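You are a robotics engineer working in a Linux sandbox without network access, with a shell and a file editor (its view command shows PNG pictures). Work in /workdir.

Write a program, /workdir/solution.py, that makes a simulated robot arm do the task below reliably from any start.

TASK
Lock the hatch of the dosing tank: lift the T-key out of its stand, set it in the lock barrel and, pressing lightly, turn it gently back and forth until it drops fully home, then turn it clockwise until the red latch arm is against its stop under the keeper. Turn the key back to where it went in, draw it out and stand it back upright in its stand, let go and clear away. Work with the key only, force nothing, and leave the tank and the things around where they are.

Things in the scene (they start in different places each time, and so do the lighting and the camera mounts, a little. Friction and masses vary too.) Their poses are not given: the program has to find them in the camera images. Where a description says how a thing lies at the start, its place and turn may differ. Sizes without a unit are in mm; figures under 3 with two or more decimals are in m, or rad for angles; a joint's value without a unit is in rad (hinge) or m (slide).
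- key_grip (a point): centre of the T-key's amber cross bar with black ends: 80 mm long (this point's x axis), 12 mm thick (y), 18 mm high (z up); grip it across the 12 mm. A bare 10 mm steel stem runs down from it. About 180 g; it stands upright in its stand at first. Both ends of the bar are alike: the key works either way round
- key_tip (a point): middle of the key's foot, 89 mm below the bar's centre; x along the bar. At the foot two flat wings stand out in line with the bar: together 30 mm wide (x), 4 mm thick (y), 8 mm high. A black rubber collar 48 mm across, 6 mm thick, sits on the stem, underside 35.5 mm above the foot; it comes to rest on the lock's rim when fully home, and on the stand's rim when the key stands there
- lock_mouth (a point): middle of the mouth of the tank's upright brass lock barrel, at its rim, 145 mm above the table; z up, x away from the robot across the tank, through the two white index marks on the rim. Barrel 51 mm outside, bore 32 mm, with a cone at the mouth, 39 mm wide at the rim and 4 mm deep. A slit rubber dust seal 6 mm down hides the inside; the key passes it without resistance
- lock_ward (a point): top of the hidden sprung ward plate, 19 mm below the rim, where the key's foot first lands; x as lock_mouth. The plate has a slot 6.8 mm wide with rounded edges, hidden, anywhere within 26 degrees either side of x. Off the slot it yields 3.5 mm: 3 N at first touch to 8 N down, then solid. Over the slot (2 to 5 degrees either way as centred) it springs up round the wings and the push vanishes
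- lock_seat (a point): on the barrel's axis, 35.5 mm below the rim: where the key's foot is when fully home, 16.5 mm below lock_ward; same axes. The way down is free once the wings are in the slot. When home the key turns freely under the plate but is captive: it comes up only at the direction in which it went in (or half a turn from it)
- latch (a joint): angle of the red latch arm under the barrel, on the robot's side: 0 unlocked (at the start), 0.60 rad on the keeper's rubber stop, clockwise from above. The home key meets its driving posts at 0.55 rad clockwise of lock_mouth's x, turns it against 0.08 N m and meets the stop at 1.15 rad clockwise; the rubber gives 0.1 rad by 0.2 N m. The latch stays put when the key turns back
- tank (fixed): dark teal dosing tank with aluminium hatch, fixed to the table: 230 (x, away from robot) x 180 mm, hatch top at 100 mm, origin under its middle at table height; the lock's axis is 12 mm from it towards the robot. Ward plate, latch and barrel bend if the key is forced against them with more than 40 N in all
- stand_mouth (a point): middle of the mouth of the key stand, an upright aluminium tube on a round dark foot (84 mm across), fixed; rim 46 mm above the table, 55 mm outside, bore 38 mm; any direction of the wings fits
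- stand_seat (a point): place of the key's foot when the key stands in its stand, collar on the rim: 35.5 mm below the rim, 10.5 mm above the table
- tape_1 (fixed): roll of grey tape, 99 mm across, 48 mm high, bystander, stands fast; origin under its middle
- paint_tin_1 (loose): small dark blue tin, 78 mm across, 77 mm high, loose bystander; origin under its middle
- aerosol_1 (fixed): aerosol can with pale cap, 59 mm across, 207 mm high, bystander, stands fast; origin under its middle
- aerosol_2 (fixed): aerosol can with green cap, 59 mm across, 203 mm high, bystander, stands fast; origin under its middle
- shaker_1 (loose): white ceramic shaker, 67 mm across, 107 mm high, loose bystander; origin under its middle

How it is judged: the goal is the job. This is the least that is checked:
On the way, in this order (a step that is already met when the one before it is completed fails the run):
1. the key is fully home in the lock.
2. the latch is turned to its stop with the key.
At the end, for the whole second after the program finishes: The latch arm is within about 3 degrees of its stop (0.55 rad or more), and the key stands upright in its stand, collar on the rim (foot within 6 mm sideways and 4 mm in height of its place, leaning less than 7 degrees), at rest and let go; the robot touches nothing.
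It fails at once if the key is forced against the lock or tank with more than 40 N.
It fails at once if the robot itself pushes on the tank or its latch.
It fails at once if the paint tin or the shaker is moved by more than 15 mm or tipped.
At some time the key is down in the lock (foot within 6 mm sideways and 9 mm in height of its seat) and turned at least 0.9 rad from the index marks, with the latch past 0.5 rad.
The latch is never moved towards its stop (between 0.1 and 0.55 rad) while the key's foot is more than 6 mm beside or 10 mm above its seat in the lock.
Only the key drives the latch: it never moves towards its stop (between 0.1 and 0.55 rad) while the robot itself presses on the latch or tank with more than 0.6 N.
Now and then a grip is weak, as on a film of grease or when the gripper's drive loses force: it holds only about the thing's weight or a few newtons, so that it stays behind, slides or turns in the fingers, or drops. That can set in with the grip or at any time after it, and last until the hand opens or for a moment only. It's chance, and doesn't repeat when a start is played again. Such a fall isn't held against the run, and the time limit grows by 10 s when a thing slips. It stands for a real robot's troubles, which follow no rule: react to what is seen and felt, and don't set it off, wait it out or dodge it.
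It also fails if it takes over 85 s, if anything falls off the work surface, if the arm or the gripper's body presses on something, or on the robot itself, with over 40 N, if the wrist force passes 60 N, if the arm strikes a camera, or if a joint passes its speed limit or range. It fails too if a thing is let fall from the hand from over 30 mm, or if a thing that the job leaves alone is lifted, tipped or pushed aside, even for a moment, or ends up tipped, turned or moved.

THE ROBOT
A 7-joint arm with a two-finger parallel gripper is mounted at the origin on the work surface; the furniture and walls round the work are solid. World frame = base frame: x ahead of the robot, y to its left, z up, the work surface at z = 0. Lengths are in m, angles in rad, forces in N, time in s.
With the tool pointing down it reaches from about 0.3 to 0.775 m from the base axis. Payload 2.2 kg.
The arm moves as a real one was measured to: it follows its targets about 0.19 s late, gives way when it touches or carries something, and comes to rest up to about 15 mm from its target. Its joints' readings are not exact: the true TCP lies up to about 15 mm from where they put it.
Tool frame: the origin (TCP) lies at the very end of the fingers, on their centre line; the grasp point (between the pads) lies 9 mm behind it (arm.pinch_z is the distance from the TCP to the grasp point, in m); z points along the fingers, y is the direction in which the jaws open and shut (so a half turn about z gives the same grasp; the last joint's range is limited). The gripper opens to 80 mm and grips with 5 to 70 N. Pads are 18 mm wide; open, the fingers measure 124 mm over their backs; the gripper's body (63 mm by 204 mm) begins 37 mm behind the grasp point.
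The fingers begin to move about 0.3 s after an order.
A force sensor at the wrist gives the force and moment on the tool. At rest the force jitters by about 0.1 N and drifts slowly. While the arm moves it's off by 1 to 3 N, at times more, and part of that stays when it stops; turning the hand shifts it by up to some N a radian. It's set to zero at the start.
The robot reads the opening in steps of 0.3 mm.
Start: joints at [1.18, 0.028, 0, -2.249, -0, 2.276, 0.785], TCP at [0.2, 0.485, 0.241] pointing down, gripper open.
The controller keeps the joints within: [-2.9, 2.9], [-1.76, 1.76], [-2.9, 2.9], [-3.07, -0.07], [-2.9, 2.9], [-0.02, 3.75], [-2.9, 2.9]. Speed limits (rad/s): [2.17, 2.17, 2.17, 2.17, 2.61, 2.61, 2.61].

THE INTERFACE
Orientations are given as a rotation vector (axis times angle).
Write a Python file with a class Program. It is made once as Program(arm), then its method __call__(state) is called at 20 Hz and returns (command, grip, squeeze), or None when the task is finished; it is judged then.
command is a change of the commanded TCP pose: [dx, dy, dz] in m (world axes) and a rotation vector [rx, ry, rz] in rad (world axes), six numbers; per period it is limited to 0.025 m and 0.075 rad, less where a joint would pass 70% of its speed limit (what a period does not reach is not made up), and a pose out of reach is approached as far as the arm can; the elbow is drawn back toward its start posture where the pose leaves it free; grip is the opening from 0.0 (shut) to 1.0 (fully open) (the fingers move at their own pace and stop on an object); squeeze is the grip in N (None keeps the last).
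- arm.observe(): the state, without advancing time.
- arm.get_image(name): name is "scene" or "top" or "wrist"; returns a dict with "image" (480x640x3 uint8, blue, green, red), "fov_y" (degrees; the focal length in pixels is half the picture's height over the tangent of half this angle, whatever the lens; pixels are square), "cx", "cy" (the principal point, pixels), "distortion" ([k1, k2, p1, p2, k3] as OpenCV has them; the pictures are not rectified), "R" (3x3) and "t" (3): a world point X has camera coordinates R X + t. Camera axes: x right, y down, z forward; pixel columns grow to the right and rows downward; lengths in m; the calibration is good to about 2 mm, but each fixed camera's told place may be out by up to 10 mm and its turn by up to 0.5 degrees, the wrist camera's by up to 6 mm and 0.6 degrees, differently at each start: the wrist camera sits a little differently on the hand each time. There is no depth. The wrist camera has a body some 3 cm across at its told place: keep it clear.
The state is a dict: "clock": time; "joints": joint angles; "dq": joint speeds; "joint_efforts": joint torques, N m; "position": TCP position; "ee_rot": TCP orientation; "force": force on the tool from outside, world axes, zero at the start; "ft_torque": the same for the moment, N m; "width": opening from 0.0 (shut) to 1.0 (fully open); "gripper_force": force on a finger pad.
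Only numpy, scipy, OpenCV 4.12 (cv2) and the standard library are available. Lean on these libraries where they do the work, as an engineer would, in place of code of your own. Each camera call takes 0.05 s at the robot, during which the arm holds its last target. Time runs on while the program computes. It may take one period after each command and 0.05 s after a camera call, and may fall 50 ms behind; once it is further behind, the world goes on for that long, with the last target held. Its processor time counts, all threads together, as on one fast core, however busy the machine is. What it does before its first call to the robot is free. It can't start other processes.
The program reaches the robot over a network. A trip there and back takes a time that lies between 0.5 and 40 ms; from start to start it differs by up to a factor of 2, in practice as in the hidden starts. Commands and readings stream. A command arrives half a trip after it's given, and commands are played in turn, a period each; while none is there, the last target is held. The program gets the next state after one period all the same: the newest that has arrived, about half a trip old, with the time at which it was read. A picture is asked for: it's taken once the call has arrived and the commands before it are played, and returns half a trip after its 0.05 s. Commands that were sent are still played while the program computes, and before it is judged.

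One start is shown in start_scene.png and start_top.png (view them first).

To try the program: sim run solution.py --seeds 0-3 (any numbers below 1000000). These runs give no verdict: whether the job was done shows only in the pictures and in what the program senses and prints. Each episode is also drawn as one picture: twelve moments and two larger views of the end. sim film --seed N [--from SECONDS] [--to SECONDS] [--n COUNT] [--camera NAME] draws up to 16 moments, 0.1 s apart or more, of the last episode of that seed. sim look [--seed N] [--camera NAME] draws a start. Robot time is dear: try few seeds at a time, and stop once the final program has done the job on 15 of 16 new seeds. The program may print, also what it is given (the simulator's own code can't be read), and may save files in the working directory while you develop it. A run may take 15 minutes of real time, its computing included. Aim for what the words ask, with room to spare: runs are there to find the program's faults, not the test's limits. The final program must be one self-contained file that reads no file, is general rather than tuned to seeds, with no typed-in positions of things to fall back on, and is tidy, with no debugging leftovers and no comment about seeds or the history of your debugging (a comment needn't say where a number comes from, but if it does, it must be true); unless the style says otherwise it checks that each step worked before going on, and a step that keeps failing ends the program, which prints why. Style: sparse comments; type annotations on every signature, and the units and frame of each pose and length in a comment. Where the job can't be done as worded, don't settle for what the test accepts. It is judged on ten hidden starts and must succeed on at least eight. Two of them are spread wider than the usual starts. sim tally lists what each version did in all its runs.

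View /workdir/start_scene.png

View /workdir/start_top.png

```bash
cd /workdir; ls -la; sim --help; sim run --help; sim film --help; sim look --help; nproc
```

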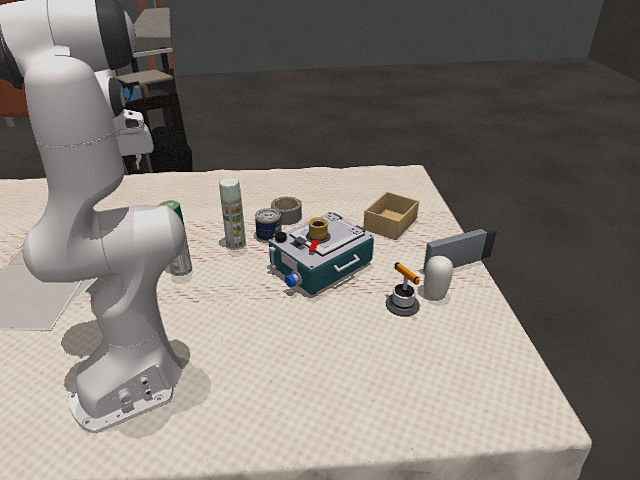

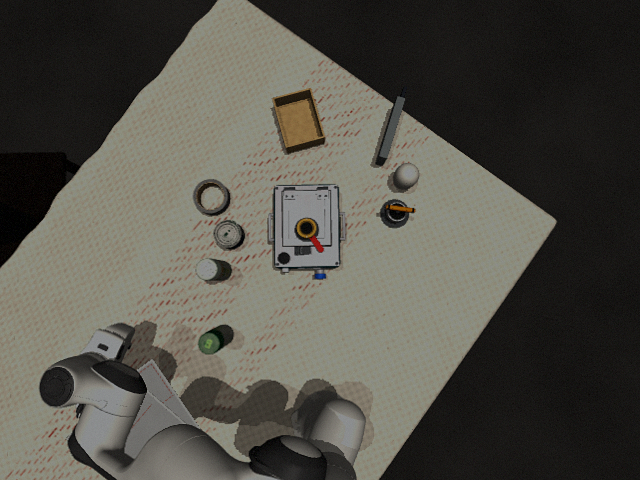

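```text
total 1028
drwxr-xr-x  3 agent agent   4096 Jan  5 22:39 .
drwxr-xr-x 23 root  root    4096 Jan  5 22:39 ..
drwxr-xr-x  2 agent agent   4096 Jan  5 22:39 pics
-rw-r--r--  1 agent agent 522051 Jan  1  1970 start_scene.png
-rw-r--r--  1 agent agent 513468 Jan  1  1970 start_top.png
usage: sim [-h] {run,look,film,tally} ...

positional arguments:
  {run,look,film,tally}

options:
  -h, --help            show this help message and exit
usage: sim run [-h] [--seeds SEEDS] [--film] program

positional arguments:
  program

options:
  -h, --help     show this help message and exit
  --seeds SEEDS
  --film
usage: sim film [-h] [--seed SEED] [--from START] [--to STOP] [--n N]
                [--camera CAMERA]

options:
  -h, --help       show this help message and exit
  --seed SEED
  --from START
  --to STOP
  --n N
  --camera CAMERA
usage: sim look [-h] [--seed SEED] [--camera CAMERA]

options:
  -h, --help       show this help message and exit
  --seed SEED
  --camera CAMERA
4
```

```bash
cd /workdir; ls -la . pics; sim tally; for s in 1 2 3 4 5 6; do sim look --seed $s --camera top; done; sim look --seed 1 --camera wrist; sim look --seed 1; ls pics
```

```text
.:
total 1028
drwxr-xr-x  3 agent agent   4096 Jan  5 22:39 .
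drwxr-xr-x 23 root  root    4096 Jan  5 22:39 ..
drwxr-xr-x  2 agent agent   4096 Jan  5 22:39 pics
-rw-r--r--  1 agent agent 522051 Jan  1  1970 start_scene.png
-rw-r--r--  1 agent agent 513468 Jan  1  1970 start_top.png

pics:
total 8
drwxr-xr-x 2 agent agent 4096 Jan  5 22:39 .
drwxr-xr-x 3 agent agent 4096 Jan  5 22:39 ..
no runs yet
picture: /workdir/pics/look_1.png
picture: /workdir/pics/look_2.png
picture: /workdir/pics/look_3.png
picture: /workdir/pics/look_4.png
picture: /workdir/pics/look_5.png
picture: /workdir/pics/look_6.png
picture: /workdir/pics/look_7.png
picture: /workdir/pics/look_8.png
look_1.png
look_2.png
look_3.png
look_4.png
look_5.png
look_6.png
look_7.png
look_8.png
```

```bash
cd /workdir; python3 -c "
import cv2,numpy as np
im=[cv2.imread(f'pics/look_{i}.png') for i in range(1,9)]
print([i.shape for i in im])
im=[cv2.resize(i,(640,480)) for i in im]
cv2.imwrite('m.png',np.vstack([np.hstack(im[0:3]),np.hstack(im[3:6]),np.hstack([im[6],im[7],im[7]*0])]))"
```

View /workdir/m.png

```text
[(480, 640, 3), (480, 640, 3), (480, 640, 3), (480, 640, 3), (480, 640, 3), (480, 640, 3), (480, 640, 3), (480, 640, 3)]
```

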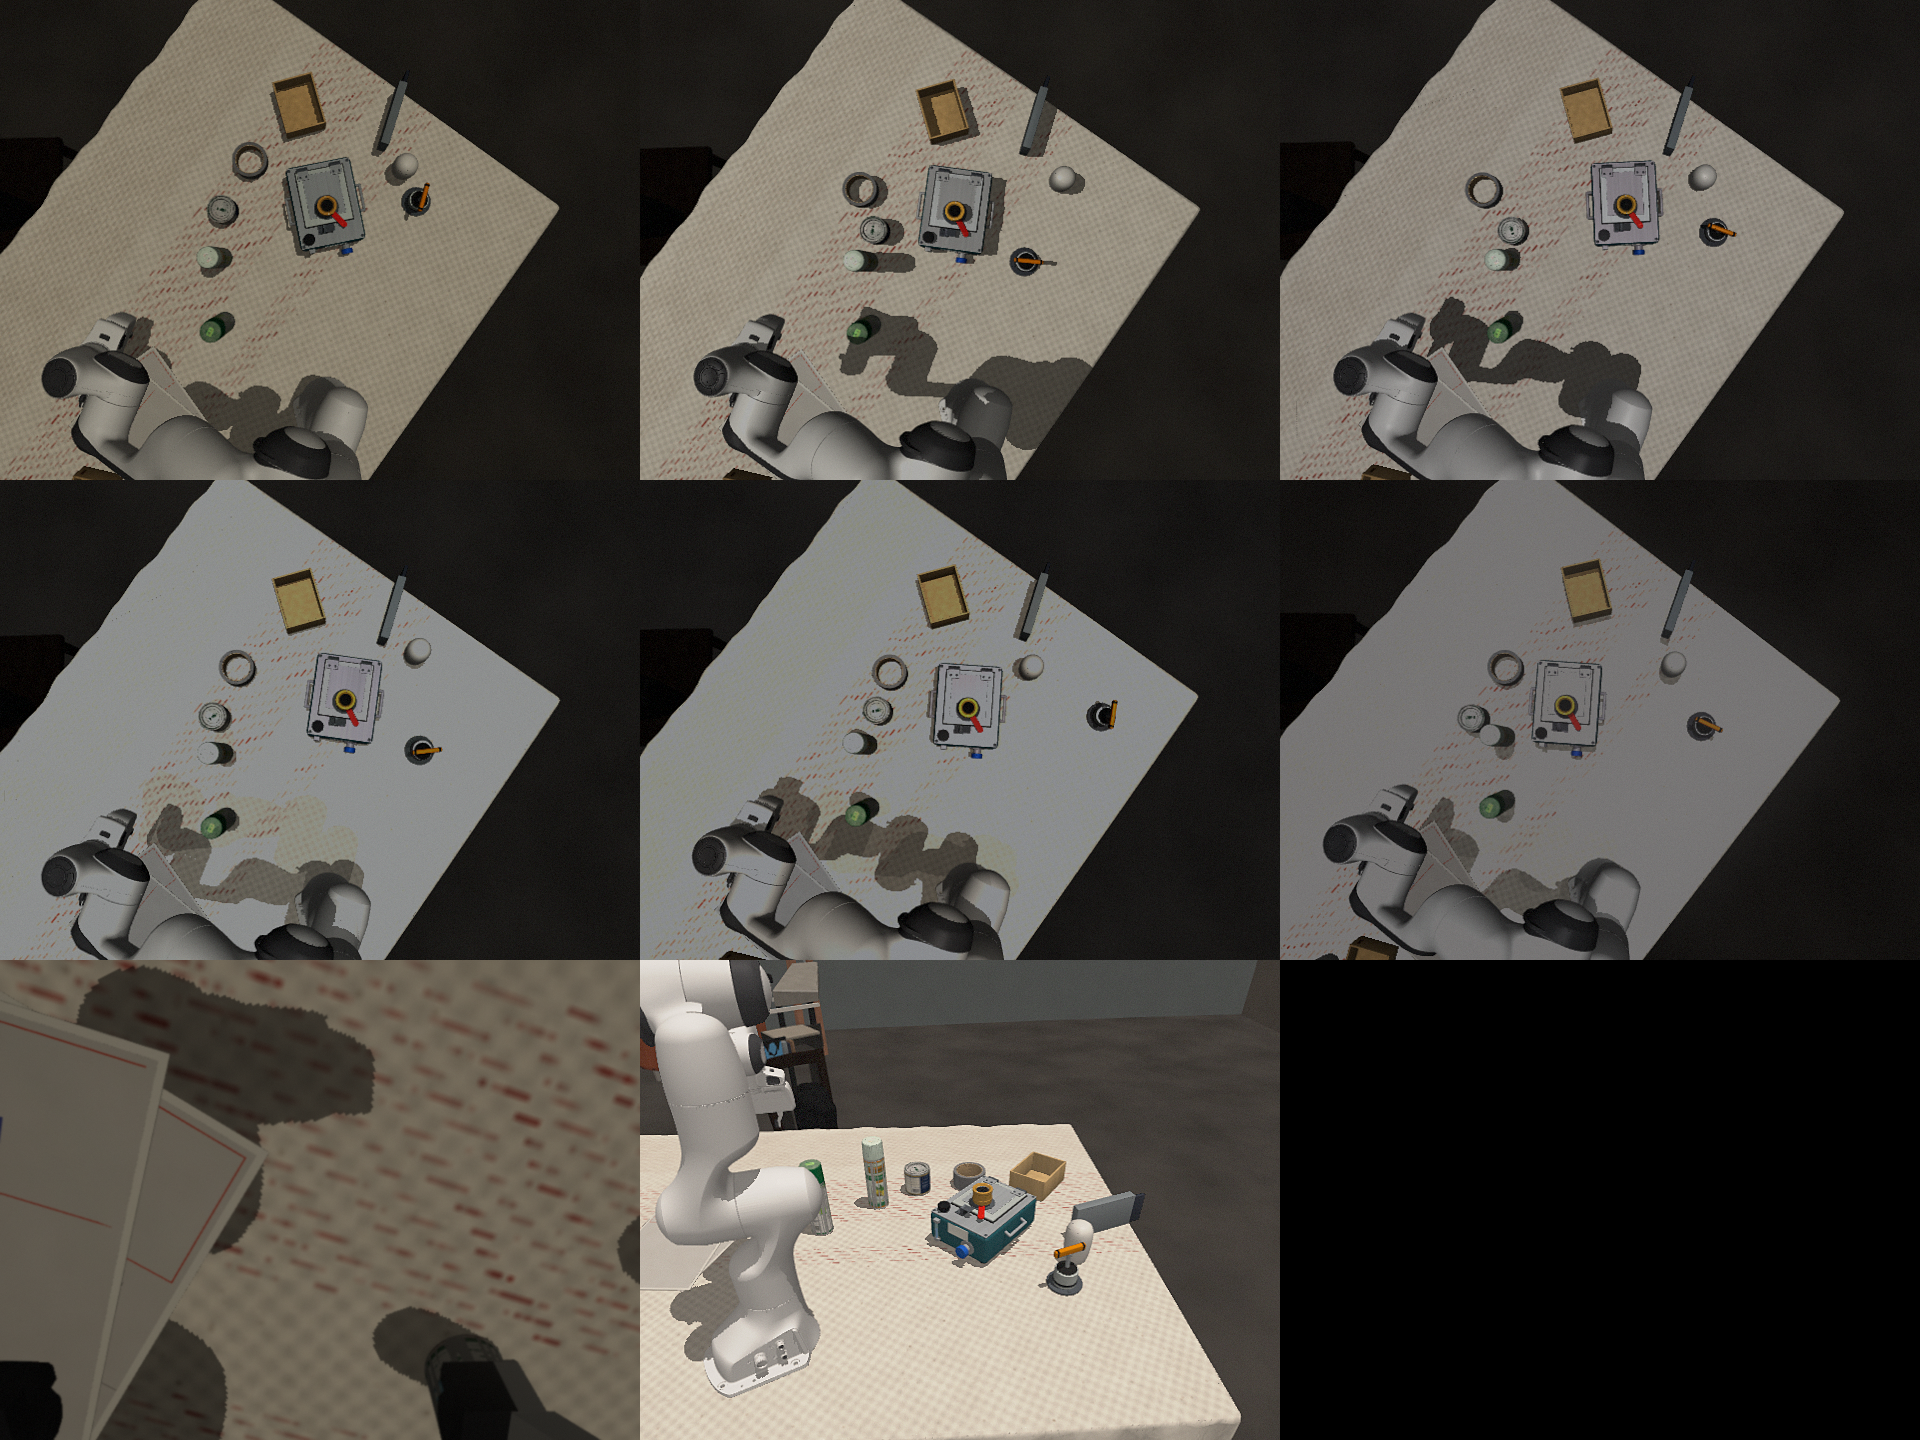

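```bash
cd /workdir; mkdir -p d; cat > probe0.py <<'E'
import numpy as np, pickle, time, os
class Program:
    def __init__(s, arm):
        s.arm=arm
    def __call__(s, st):
        d={n:s.arm.get_image(n) for n in ("top","scene","wrist")}
        d['st']=st
        k=int(d['top']['image'].sum())
        pickle.dump(d,open(f'd/start_{k}.pkl','wb'))
        np.set_printoptions(precision=4,suppress=True)
        print(k,st, s.arm.pinch_z, [a for a in dir(s.arm) if a[0]!='_'])
        for n in ("top","scene","wrist"):
            c=d[n]; print(n,{k:v for k,v in c.items() if k!='image'}, -np.array(c['R']).T@c['t'])
        return None
E
sim run probe0.py --seeds 1-2; ls d pics
```

```text
seed 1: ran (1.54 s)
  peaks (forces smoothed over 0.04 s; joint_speed as a share of its limit): {'wrist_N': 0.03, 'joint_speed': 0.0}
  printed:
    71503183 {'clock': 0.0, 'joints': array([ 1.1799,  0.0267, -0.0012, -2.2481,  0.    ,  2.2765,  0.7854]), 'dq': array([-0.0024,  0.0003,  0.0032,  0.0025,  0.0015,  0.002 ,  0.0013]), 'joint_efforts': array([  0.1544, -28.8798,   0.2578,  20.6734,   0.4732,   2.2059,
            -0.0538]), 'position': array([0.2008, 0.4855, 0.242 ]), 'ee_rot': array([-2.6109, -1.7457, -0.0022]), 'force': array([0., 0., 0.]), 'ft_torque': array([ 0.0028, -0.0065,  0.0019]), 'gripper_force': 0.0, 'width': 0.9994285714285716} 0.0088 ['PlanningError', 'get_image', 'observe', 'pinch_z']
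    top {'fov_y': 51.729215475468486, 'cx': 316.7889045232242, 'cy': 236.29959416782265, 'distortion': array([-0.0194,  0.    ,  0.    ,  0.    ,  0.    ]), 'R': array([[-0.0192, -0.9998,  0.003 ],
           [-0.9987,  0.019 , -0.0478],
           [ 0.0477, -0.0039, -0.9989]]), 't': array([0.0377, 0.4605, 1.3939])} [0.3941 0.0344 1.4142]
    scene {'fov_y': 54.15582166592096, 'cx': 317.2349065655877, 'cy': 239.54520543403447, 'distortion': array([-0.0355,  0.    ,  0.    ,  0.    ,  0.    ]), 'R': array([[ 0.7623, -0.6472, -0.0036],
           [-0.3624, -0.4223, -0.8309],
           [ 0.5363,  0.6347, -0.5565]]), 't': array([-0.3594,  0.2848,  0.9578])} [-0.1364 -0.7202  0.7683]
    wrist {'fov_y': 48.889634722372115, 'cx': 321.87265563084634, 'cy': 242.02688346843001, 'distortion': array([-0.0403,  0.    ,  0.    ,  0.    ,  0.    ]), 'R': array([[ 0.9238, -0.3829,  0.0005],
           [-0.3624, -0.8739,  0.3239],
           [-0.1236, -0.2994, -0.9461]]), 't': array([-0.0116,  0.4554,  0.5096])} [0.2388 0.5461 0.3346]
seed 2: ran (1.57 s)
  peaks (forces smoothed over 0.04 s; joint_speed as a share of its limit): {'wrist_N': 0.03, 'joint_speed': 0.0}
  printed:
    76599125 {'clock': 0.0, 'joints': array([ 1.1799,  0.0267, -0.0012, -2.2481, -0.    ,  2.2765,  0.7854]), 'dq': array([ 0.0018,  0.0014,  0.0019, -0.002 ,  0.0012,  0.0006,  0.0004]), 'joint_efforts': array([  0.1531, -28.8878,   0.2447,  20.6629,   0.4678,   2.2031,
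            -0.0631]), 'position': array([0.2008, 0.4855, 0.242 ]), 'ee_rot': array([-2.6108, -1.7457, -0.0022]), 'force': array([0., 0., 0.]), 'ft_torque': array([ 0.0007,  0.0037, -0.002 ]), 'gripper_force': 0.0, 'width': 0.9994285714285716} 0.0088 ['PlanningError', 'get_image', 'observe', 'pinch_z']
    top {'fov_y': 51.729215475468486, 'cx': 316.7889045232242, 'cy': 236.29959416782265, 'distortion': array([-0.0194,  0.    ,  0.    ,  0.    ,  0.    ]), 'R': array([[-0.03  , -0.9995, -0.006 ],
           [-0.997 ,  0.0304, -0.0711],
           [ 0.0713,  0.0039, -0.9974]]), 't': array([0.0452, 0.4849, 1.4164])} [0.3839 0.0249 1.4475]
    scene {'fov_y': 54.15582166592096, 'cx': 317.2349065655877, 'cy': 239.54520543403447, 'distortion': array([-0.0355,  0.    ,  0.    ,  0.    ,  0.    ]), 'R': array([[ 0.766 , -0.6428,  0.0012],
           [-0.3612, -0.432 , -0.8264],
           [ 0.5317,  0.6326, -0.5631]]), 't': array([-0.3518,  0.2635,  0.9872])} [-0.1602 -0.7369  0.7741]
    wrist {'fov_y': 48.889634722372115, 'cx': 321.87265563084634, 'cy': 242.02688346843001, 'distortion': array([-0.0403,  0.    ,  0.    ,  0.    ,  0.    ]), 'R': array([[ 0.9238, -0.3829,  0.0005],
           [-0.3624, -0.8739,  0.3239],
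           [-0.1236, -0.2994, -0.9461]]), 't': array([-0.0116,  0.4554,  0.5096])} [0.2388 0.5461 0.3346]
2 run
d:
start_71503183.pkl
start_76599125.pkl

pics:
look_1.png
look_2.png
look_3.png
look_4.png
look_5.png
look_6.png
look_7.png
look_8.png
```

```bash
cd /workdir; cat > t1.py <<'E'
import cv2,numpy as np
rows=[]
for f in [f'pics/look_{i}.png' for i in range(1,7)]+['start_top.png']:
    im=cv2.imread(f); hsv=cv2.cvtColor(cv2.GaussianBlur(im,(3,3),0.6),cv2.COLOR_BGR2HSV)
    m=cv2.inRange(hsv,(9,150,50),(32,255,255))
    n,l,st,c=cv2.connectedComponentsWithStats(m)
    print(f)
    for i in range(1,n):
        if st[i,4]>25: print('  ',st[i],np.median(hsv[l==i],0))
    rows.append(np.hstack([im[160:290,270:500],cv2.cvtColor(m,cv2.COLOR_GRAY2BGR)[160:290,270:500]]))
rows.append(rows[0]*0)
cv2.imwrite('m.png',cv2.resize(np.hstack([np.vstack(rows[:4]),np.vstack(rows[4:])]),None,fx=2,fy=2))
E
python3 t1.py
```

View /workdir/m.png

```text
pics/look_1.png
   [419 185  10  23 109] [ 15. 244. 127.]
   [317 196  20  20 189] [ 17. 196. 107.]
pics/look_2.png
   [305 201  20  20 204] [ 19. 193. 132.]
   [378 258  23   7 112] [ 15.  245.  129.5]
pics/look_3.png
   [337 195  19  20 178] [ 19. 189. 115.]
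   [428 223  28  13 126] [ 15.  229.  124.5]
pics/look_4.png
   [336 210  19  20 196] [ 24.  185.5 117.5]
   [416 268  24   7 111] [ 18. 237. 132.]
pics/look_5.png
   [319 219  19  19 183] [ 26. 177. 122.]
   [470 223   7  26 106] [ 18. 233. 130.]
pics/look_6.png
   [276 217   8  17  43] [ 24. 156. 108.]
   [286 217   8  18  49] [ 25. 155. 110.]
   [419 239  21  12  93] [ 16. 191. 113.]
start_top.png
   [390 205  23   7 105] [ 16. 240. 127.]
   [297 219  19  19 187] [ 19. 192. 113.]
```

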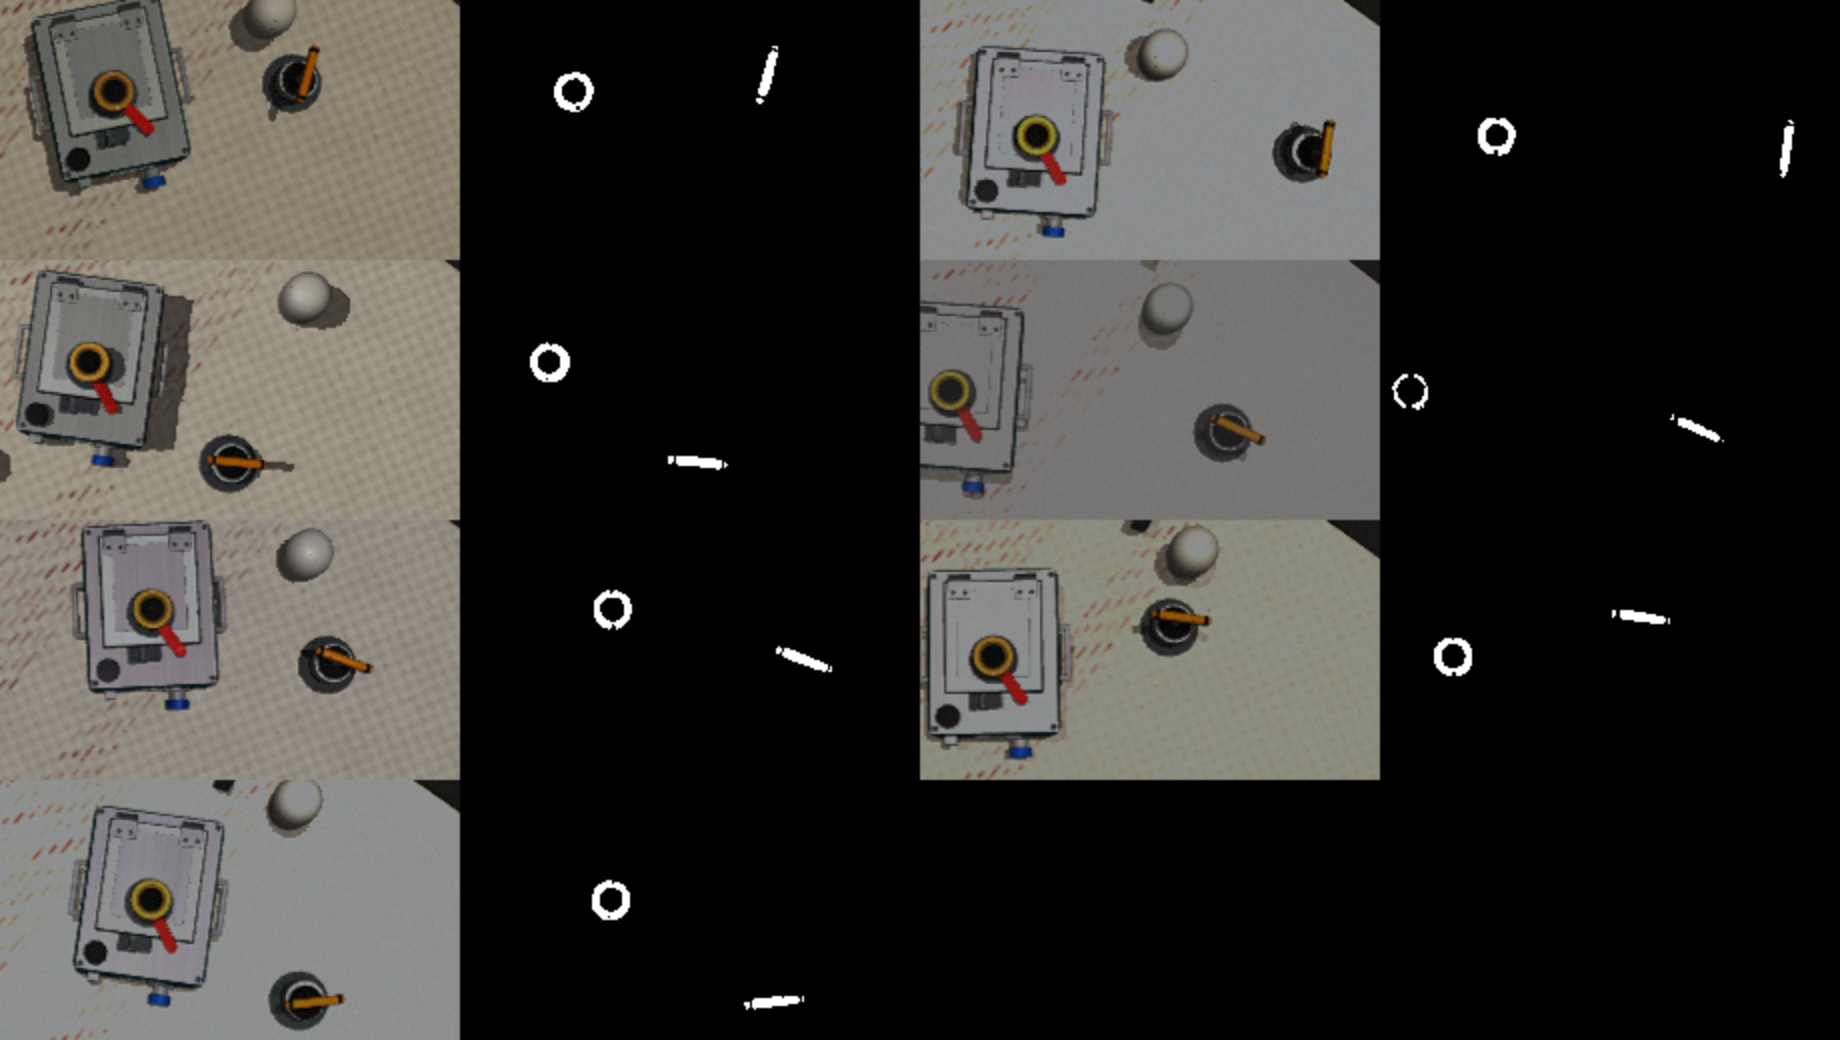

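```bash
cd /workdir; cat > base.py <<'E'
import numpy as np, pickle, cv2
from scipy.spatial.transform import Rotation as Rot
np.set_printoptions(precision=4,suppress=True,linewidth=200)
class View:
    def __init__(s,d):
        s.image=d['image']; f=240/np.tan(np.radians(d['fov_y'])/2)
        s.K=np.array([[f,0,d['cx']],[0,f,d['cy']],[0,0,1]]); s.D=np.array(d['distortion']); s.R=np.array(d['R']); s.t=np.array(d['t']); s.C=-s.R.T@s.t
    def project(s,X):
        return cv2.projectPoints(np.asarray(X,float).reshape(-1,3),cv2.Rodrigues(s.R)[0],s.t,s.K,s.D)[0].reshape(-1,2)
    def plan(s,c,half,step):
        n=int(round(half/step))
        H=np.c_[s.R[:,0]*step,s.R[:,1]*step,s.R@(np.array(c)-[n*step,n*step,0])+s.t]
        mx,my=cv2.initUndistortRectifyMap(s.K,s.D,np.linalg.inv(H),np.eye(3),(2*n+1,2*n+1),cv2.CV_32FC1)
        return cv2.remap(s.image,mx,my,cv2.INTER_LINEAR)
def amber(im):
    h=cv2.cvtColor(cv2.GaussianBlur(im,(3,3),0.7),cv2.COLOR_BGR2HSV)
    return (cv2.inRange(h,(9,90,50),(34,255,255))>0)*np.clip((h[...,1].astype(np.float32)-90)/80,0,1)
def coarse(v):
    st=0.0025;c=np.array([0.5,0,0.145]);half=0.5
    a=amber(v.plan(c,half,st)); y,x=np.mgrid[-20:21,-20:21]*st; r=np.hypot(x,y)
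    def best(T):
        T=T.astype(np.float32);T=T/T.sum()-2*(1-T)/(1-T).sum()
        _,m,_,l=cv2.minMaxLoc(cv2.filter2D(a,-1,T)); return m,np.r_[c[:2]+np.array(l)*st-half,c[2]]
    m,lock=best((r>.016)&(r<.0255))
    c[2]=.105;a=amber(v.plan(c,half,st)); cv2.circle(a,tuple(int(i) for i in (lock[:2]-c[:2]+half)/st),24,0,-1)
    r=max(((*best((abs(x*np.cos(t)+y*np.sin(t))<.032)&(abs(-x*np.sin(t)+y*np.cos(t))<.007)),t) for t in np.arange(0,np.pi,np.pi/18)),key=lambda e:e[0])
    print('coarse',m,lock,r)
    return lock,r[1],r[2]
def down(yaw): return Rot.from_euler('z',yaw)*Rot.from_euler('x',np.pi)
class Base:
    def __init__(s,arm):
        s.arm=arm;s.g=None;s.log=[];s.pics=[];s.grip=1.;s.sq=40
    def __call__(s,st):
        s.st=st;s.p=np.array(st['position']);s.R=Rot.from_rotvec(st['ee_rot'])
        if s.g is None: s.cp=s.p.copy();s.cR=s.R;s.g=s.run()
        p0,R0=s.cp.copy(),s.cR
        try: next(s.g)
        except StopIteration:
            pickle.dump((s.log,s.pics),open(f'd/{s.name}.pkl','wb'));return None
        s.log.append(dict(st,cp=s.cp.copy(),cR=s.cR.as_rotvec()))
        return np.r_[s.cp-p0,(s.cR*R0.inv()).as_rotvec()],s.grip,s.sq
    def pic(s,n='wrist'):
        d=s.arm.get_image(n);s.pics.append((n,d,s.st));return View(d)
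    def move(s,p,R,v=.3,w=1.):
        p0,R0=s.cp.copy(),s.cR;rv=(R*R0.inv()).as_rotvec();p=np.array(p)
        n=int(max(np.linalg.norm(p-p0)/v*1.57,np.linalg.norm(rv)/w*1.57,.3)/.05)+1
        for i in range(1,n+1):
            u=.5-.5*np.cos(np.pi*i/n);s.cp=p0+u*(p-p0);s.cR=Rot.from_rotvec(u*rv)*R0;yield
    def wait(s,t):
        for i in range(int(t/.05)): yield
    def goto(s,p,R,**k):
        yield from s.move(p,R,**k); yield from s.wait(.6)
        print(round(s.st['clock'],2),'rest err',(s.p-p)*1e3,(s.R*R.inv()).as_rotvec(),s.st['force'])
        for i in range(24):
            s.cp=s.cp+.12*(p-s.p);s.cR=Rot.from_rotvec(.12*(R*s.R.inv()).as_rotvec())*s.cR;yield
        print('   after',(s.p-p)*1e3,(s.R*R.inv()).as_rotvec(),(s.cp-p)*1e3,s.st['force'])
E
cat base.py - > probe1.py <<'E'
class Program(Base):
    name='p1'
    def run(s):
        lock,key,a=coarse(s.pic('top')); s.pic('scene'); s.pic()
        a=(a+np.pi/2)%np.pi-np.pi/2
        yield from s.move(s.cp+[0,0,.07],s.cR)
        for z,yaw in ((.3,0),(.24,0),(.2,0),(.2,-1.2),(.2,1.2)):
            yield from s.goto(np.r_[lock[:2],z],down(yaw)); s.pic()
        yield from s.move(np.r_[lock[:2],.26],down(0))
        yield from s.goto(np.r_[key[:2],.26],down(a)); s.pic()
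        for z,g in ((.18,1),(.135,.4),(.135,.15),(.135,0)):
            s.grip=g
            yield from s.goto(np.r_[key[:2],z],down(a)); s.pic()
E
sim run probe1.py --seeds 1
cat > show.py <<'E'
import pickle,sys,cv2,numpy as np
log,pics=pickle.load(open(sys.argv[1],'rb'))[:2]
im=[p[1]['image'] for p in pics if p[0]=='wrist']
if len(sys.argv)>2: im=[im[int(i)] for i in sys.argv[2].split(',')]
while len(im)%3: im.append(im[0]*0)
cv2.imwrite('m.png',np.vstack([np.hstack(im[i:i+3]) for i in range(0,len(im),3)]))
E
python3 show.py d/p1.pkl 2,3,4,5,6,7,8,9,10; python3 -c "import matplotlib; print(matplotlib.__version__)"
```

View /workdir/m.png

```text
seed 1: ran (34.46 s, 0.06 s of it while the program computed)
  peaks (forces smoothed over 0.04 s; joint_speed as a share of its limit): {'wrist_N': 1.84, 'joint_speed': 0.38}
  printed:
    coarse 0.9198983311653137 [0.535  0.0025 0.145 ] (0.8782660961151123, array([ 0.5575, -0.2575,  0.105 ]), np.float64(2.792526803190927))
    4.33 rest err [-3.7392 -1.8044 -0.2778] [-0.0168 -0.0003 -0.0013] [-0.9473  0.2593 -0.033 ]
       after [ 1.1842  0.0814 -0.4274] [ 0.0005 -0.0019  0.0002] [3.5602 2.0886 0.2749] [-0.8127  0.1193  0.4867]
    6.52 rest err [-0.7114 -1.5904 -3.0395] [-0.0133  0.0178 -0.0006] [-1.229   0.0601  0.078 ]
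       after [1.9851 0.0531 1.1245] [ 0.001  -0.0005 -0.0009] [-3.7306  2.3745  2.3259] [-0.9015 -0.0039  0.3339]
    8.65 rest err [-2.2248 -0.5723 -1.3648] [-0.0034  0.0158 -0.0002] [-1.006   0.1279 -0.0256]
       after [ 1.3426 -0.0514 -0.0688] [-0.0004 -0.0004  0.    ] [0.1314 0.8257 1.6388] [-1.1684  0.1347  0.1968]
    12.38 rest err [ 1.3509 -2.1869 -0.0553] [-0.0009 -0.0004  0.0169] [-1.2523  0.7323 -0.0145]
       after [ 0.7074  1.2588 -0.6709] [-0.0001  0.0011 -0.0011] [-3.6345  2.1427  0.4071] [-1.3957  0.978   0.2727]
    18.01 rest err [ 0.4823  1.6863 -0.8757] [ 0.0078  0.0017 -0.0146] [0.1096 0.3411 0.0355]
       after [ 0.492  -0.6595 -0.904 ] [-0.0004  0.0016  0.0017] [-1.4021 -1.1176  2.5558] [ 0.091  -0.0636 -0.0383]
    23.18 rest err [-1.297  -0.4434 -0.7355] [-0.0238 -0.0089  0.0022] [-1.2114  0.4073  0.1609]
       after [ 0.7689  0.0233 -0.4486] [ 0.0021  0.0007 -0.0025] [2.343  0.894  0.1507] [-1.2325  0.3496 -0.1658]
    25.47 rest err [-0.9165  0.8242 -3.7616] [ 0.0037  0.0161 -0.0014] [-1.2666  0.2278  0.143 ]
       after [ 2.2177 -0.4904  1.0764] [ 0.0032 -0.0028 -0.0024] [-2.8331 -0.0035  2.8577] [-1.047   0.1142  0.0612]
    27.59 rest err [-2.5809  2.1033 -1.7559] [0.0081 0.0129 0.0004] [-1.0786  0.2325  0.0311]
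       after [ 0.3268 -0.2905 -0.2146] [-0.0001 -0.0008  0.003 ] [ 2.0732 -2.1234  2.2092] [-0.9343  0.198   0.0395]
    29.73 rest err [ 0.7207  0.6112 -0.2761] [ 0.0027 -0.002   0.004 ] [-1.018   0.2052 -0.0053]
       after [ 0.3157 -0.2465 -0.284 ] [ 0.0002 -0.0008  0.0022] [-1.5479 -0.6587  0.8164] [-0.9314  0.4048 -0.0312]
    31.86 rest err [ 0.7108  0.6431 -0.3184] [ 0.0019 -0.0015  0.0016] [-1.5247  0.1311  0.1087]
       after [ 0.3974 -0.026  -0.3249] [ 0.0008 -0.0009  0.0021] [-1.62   -0.9307  0.9232] [-1.2479  0.1121  0.1413]
seed 1 drawn, picture: /workdir/pics/film_3_1.png
1 run
Traceback (most recent call last):
  File "<string>", line 1, in <module>
    import matplotlib; print(matplotlib.__version__)
    ^^^^^^^^^^^^^^^^^
ModuleNotFoundError: No module named 'matplotlib'
```

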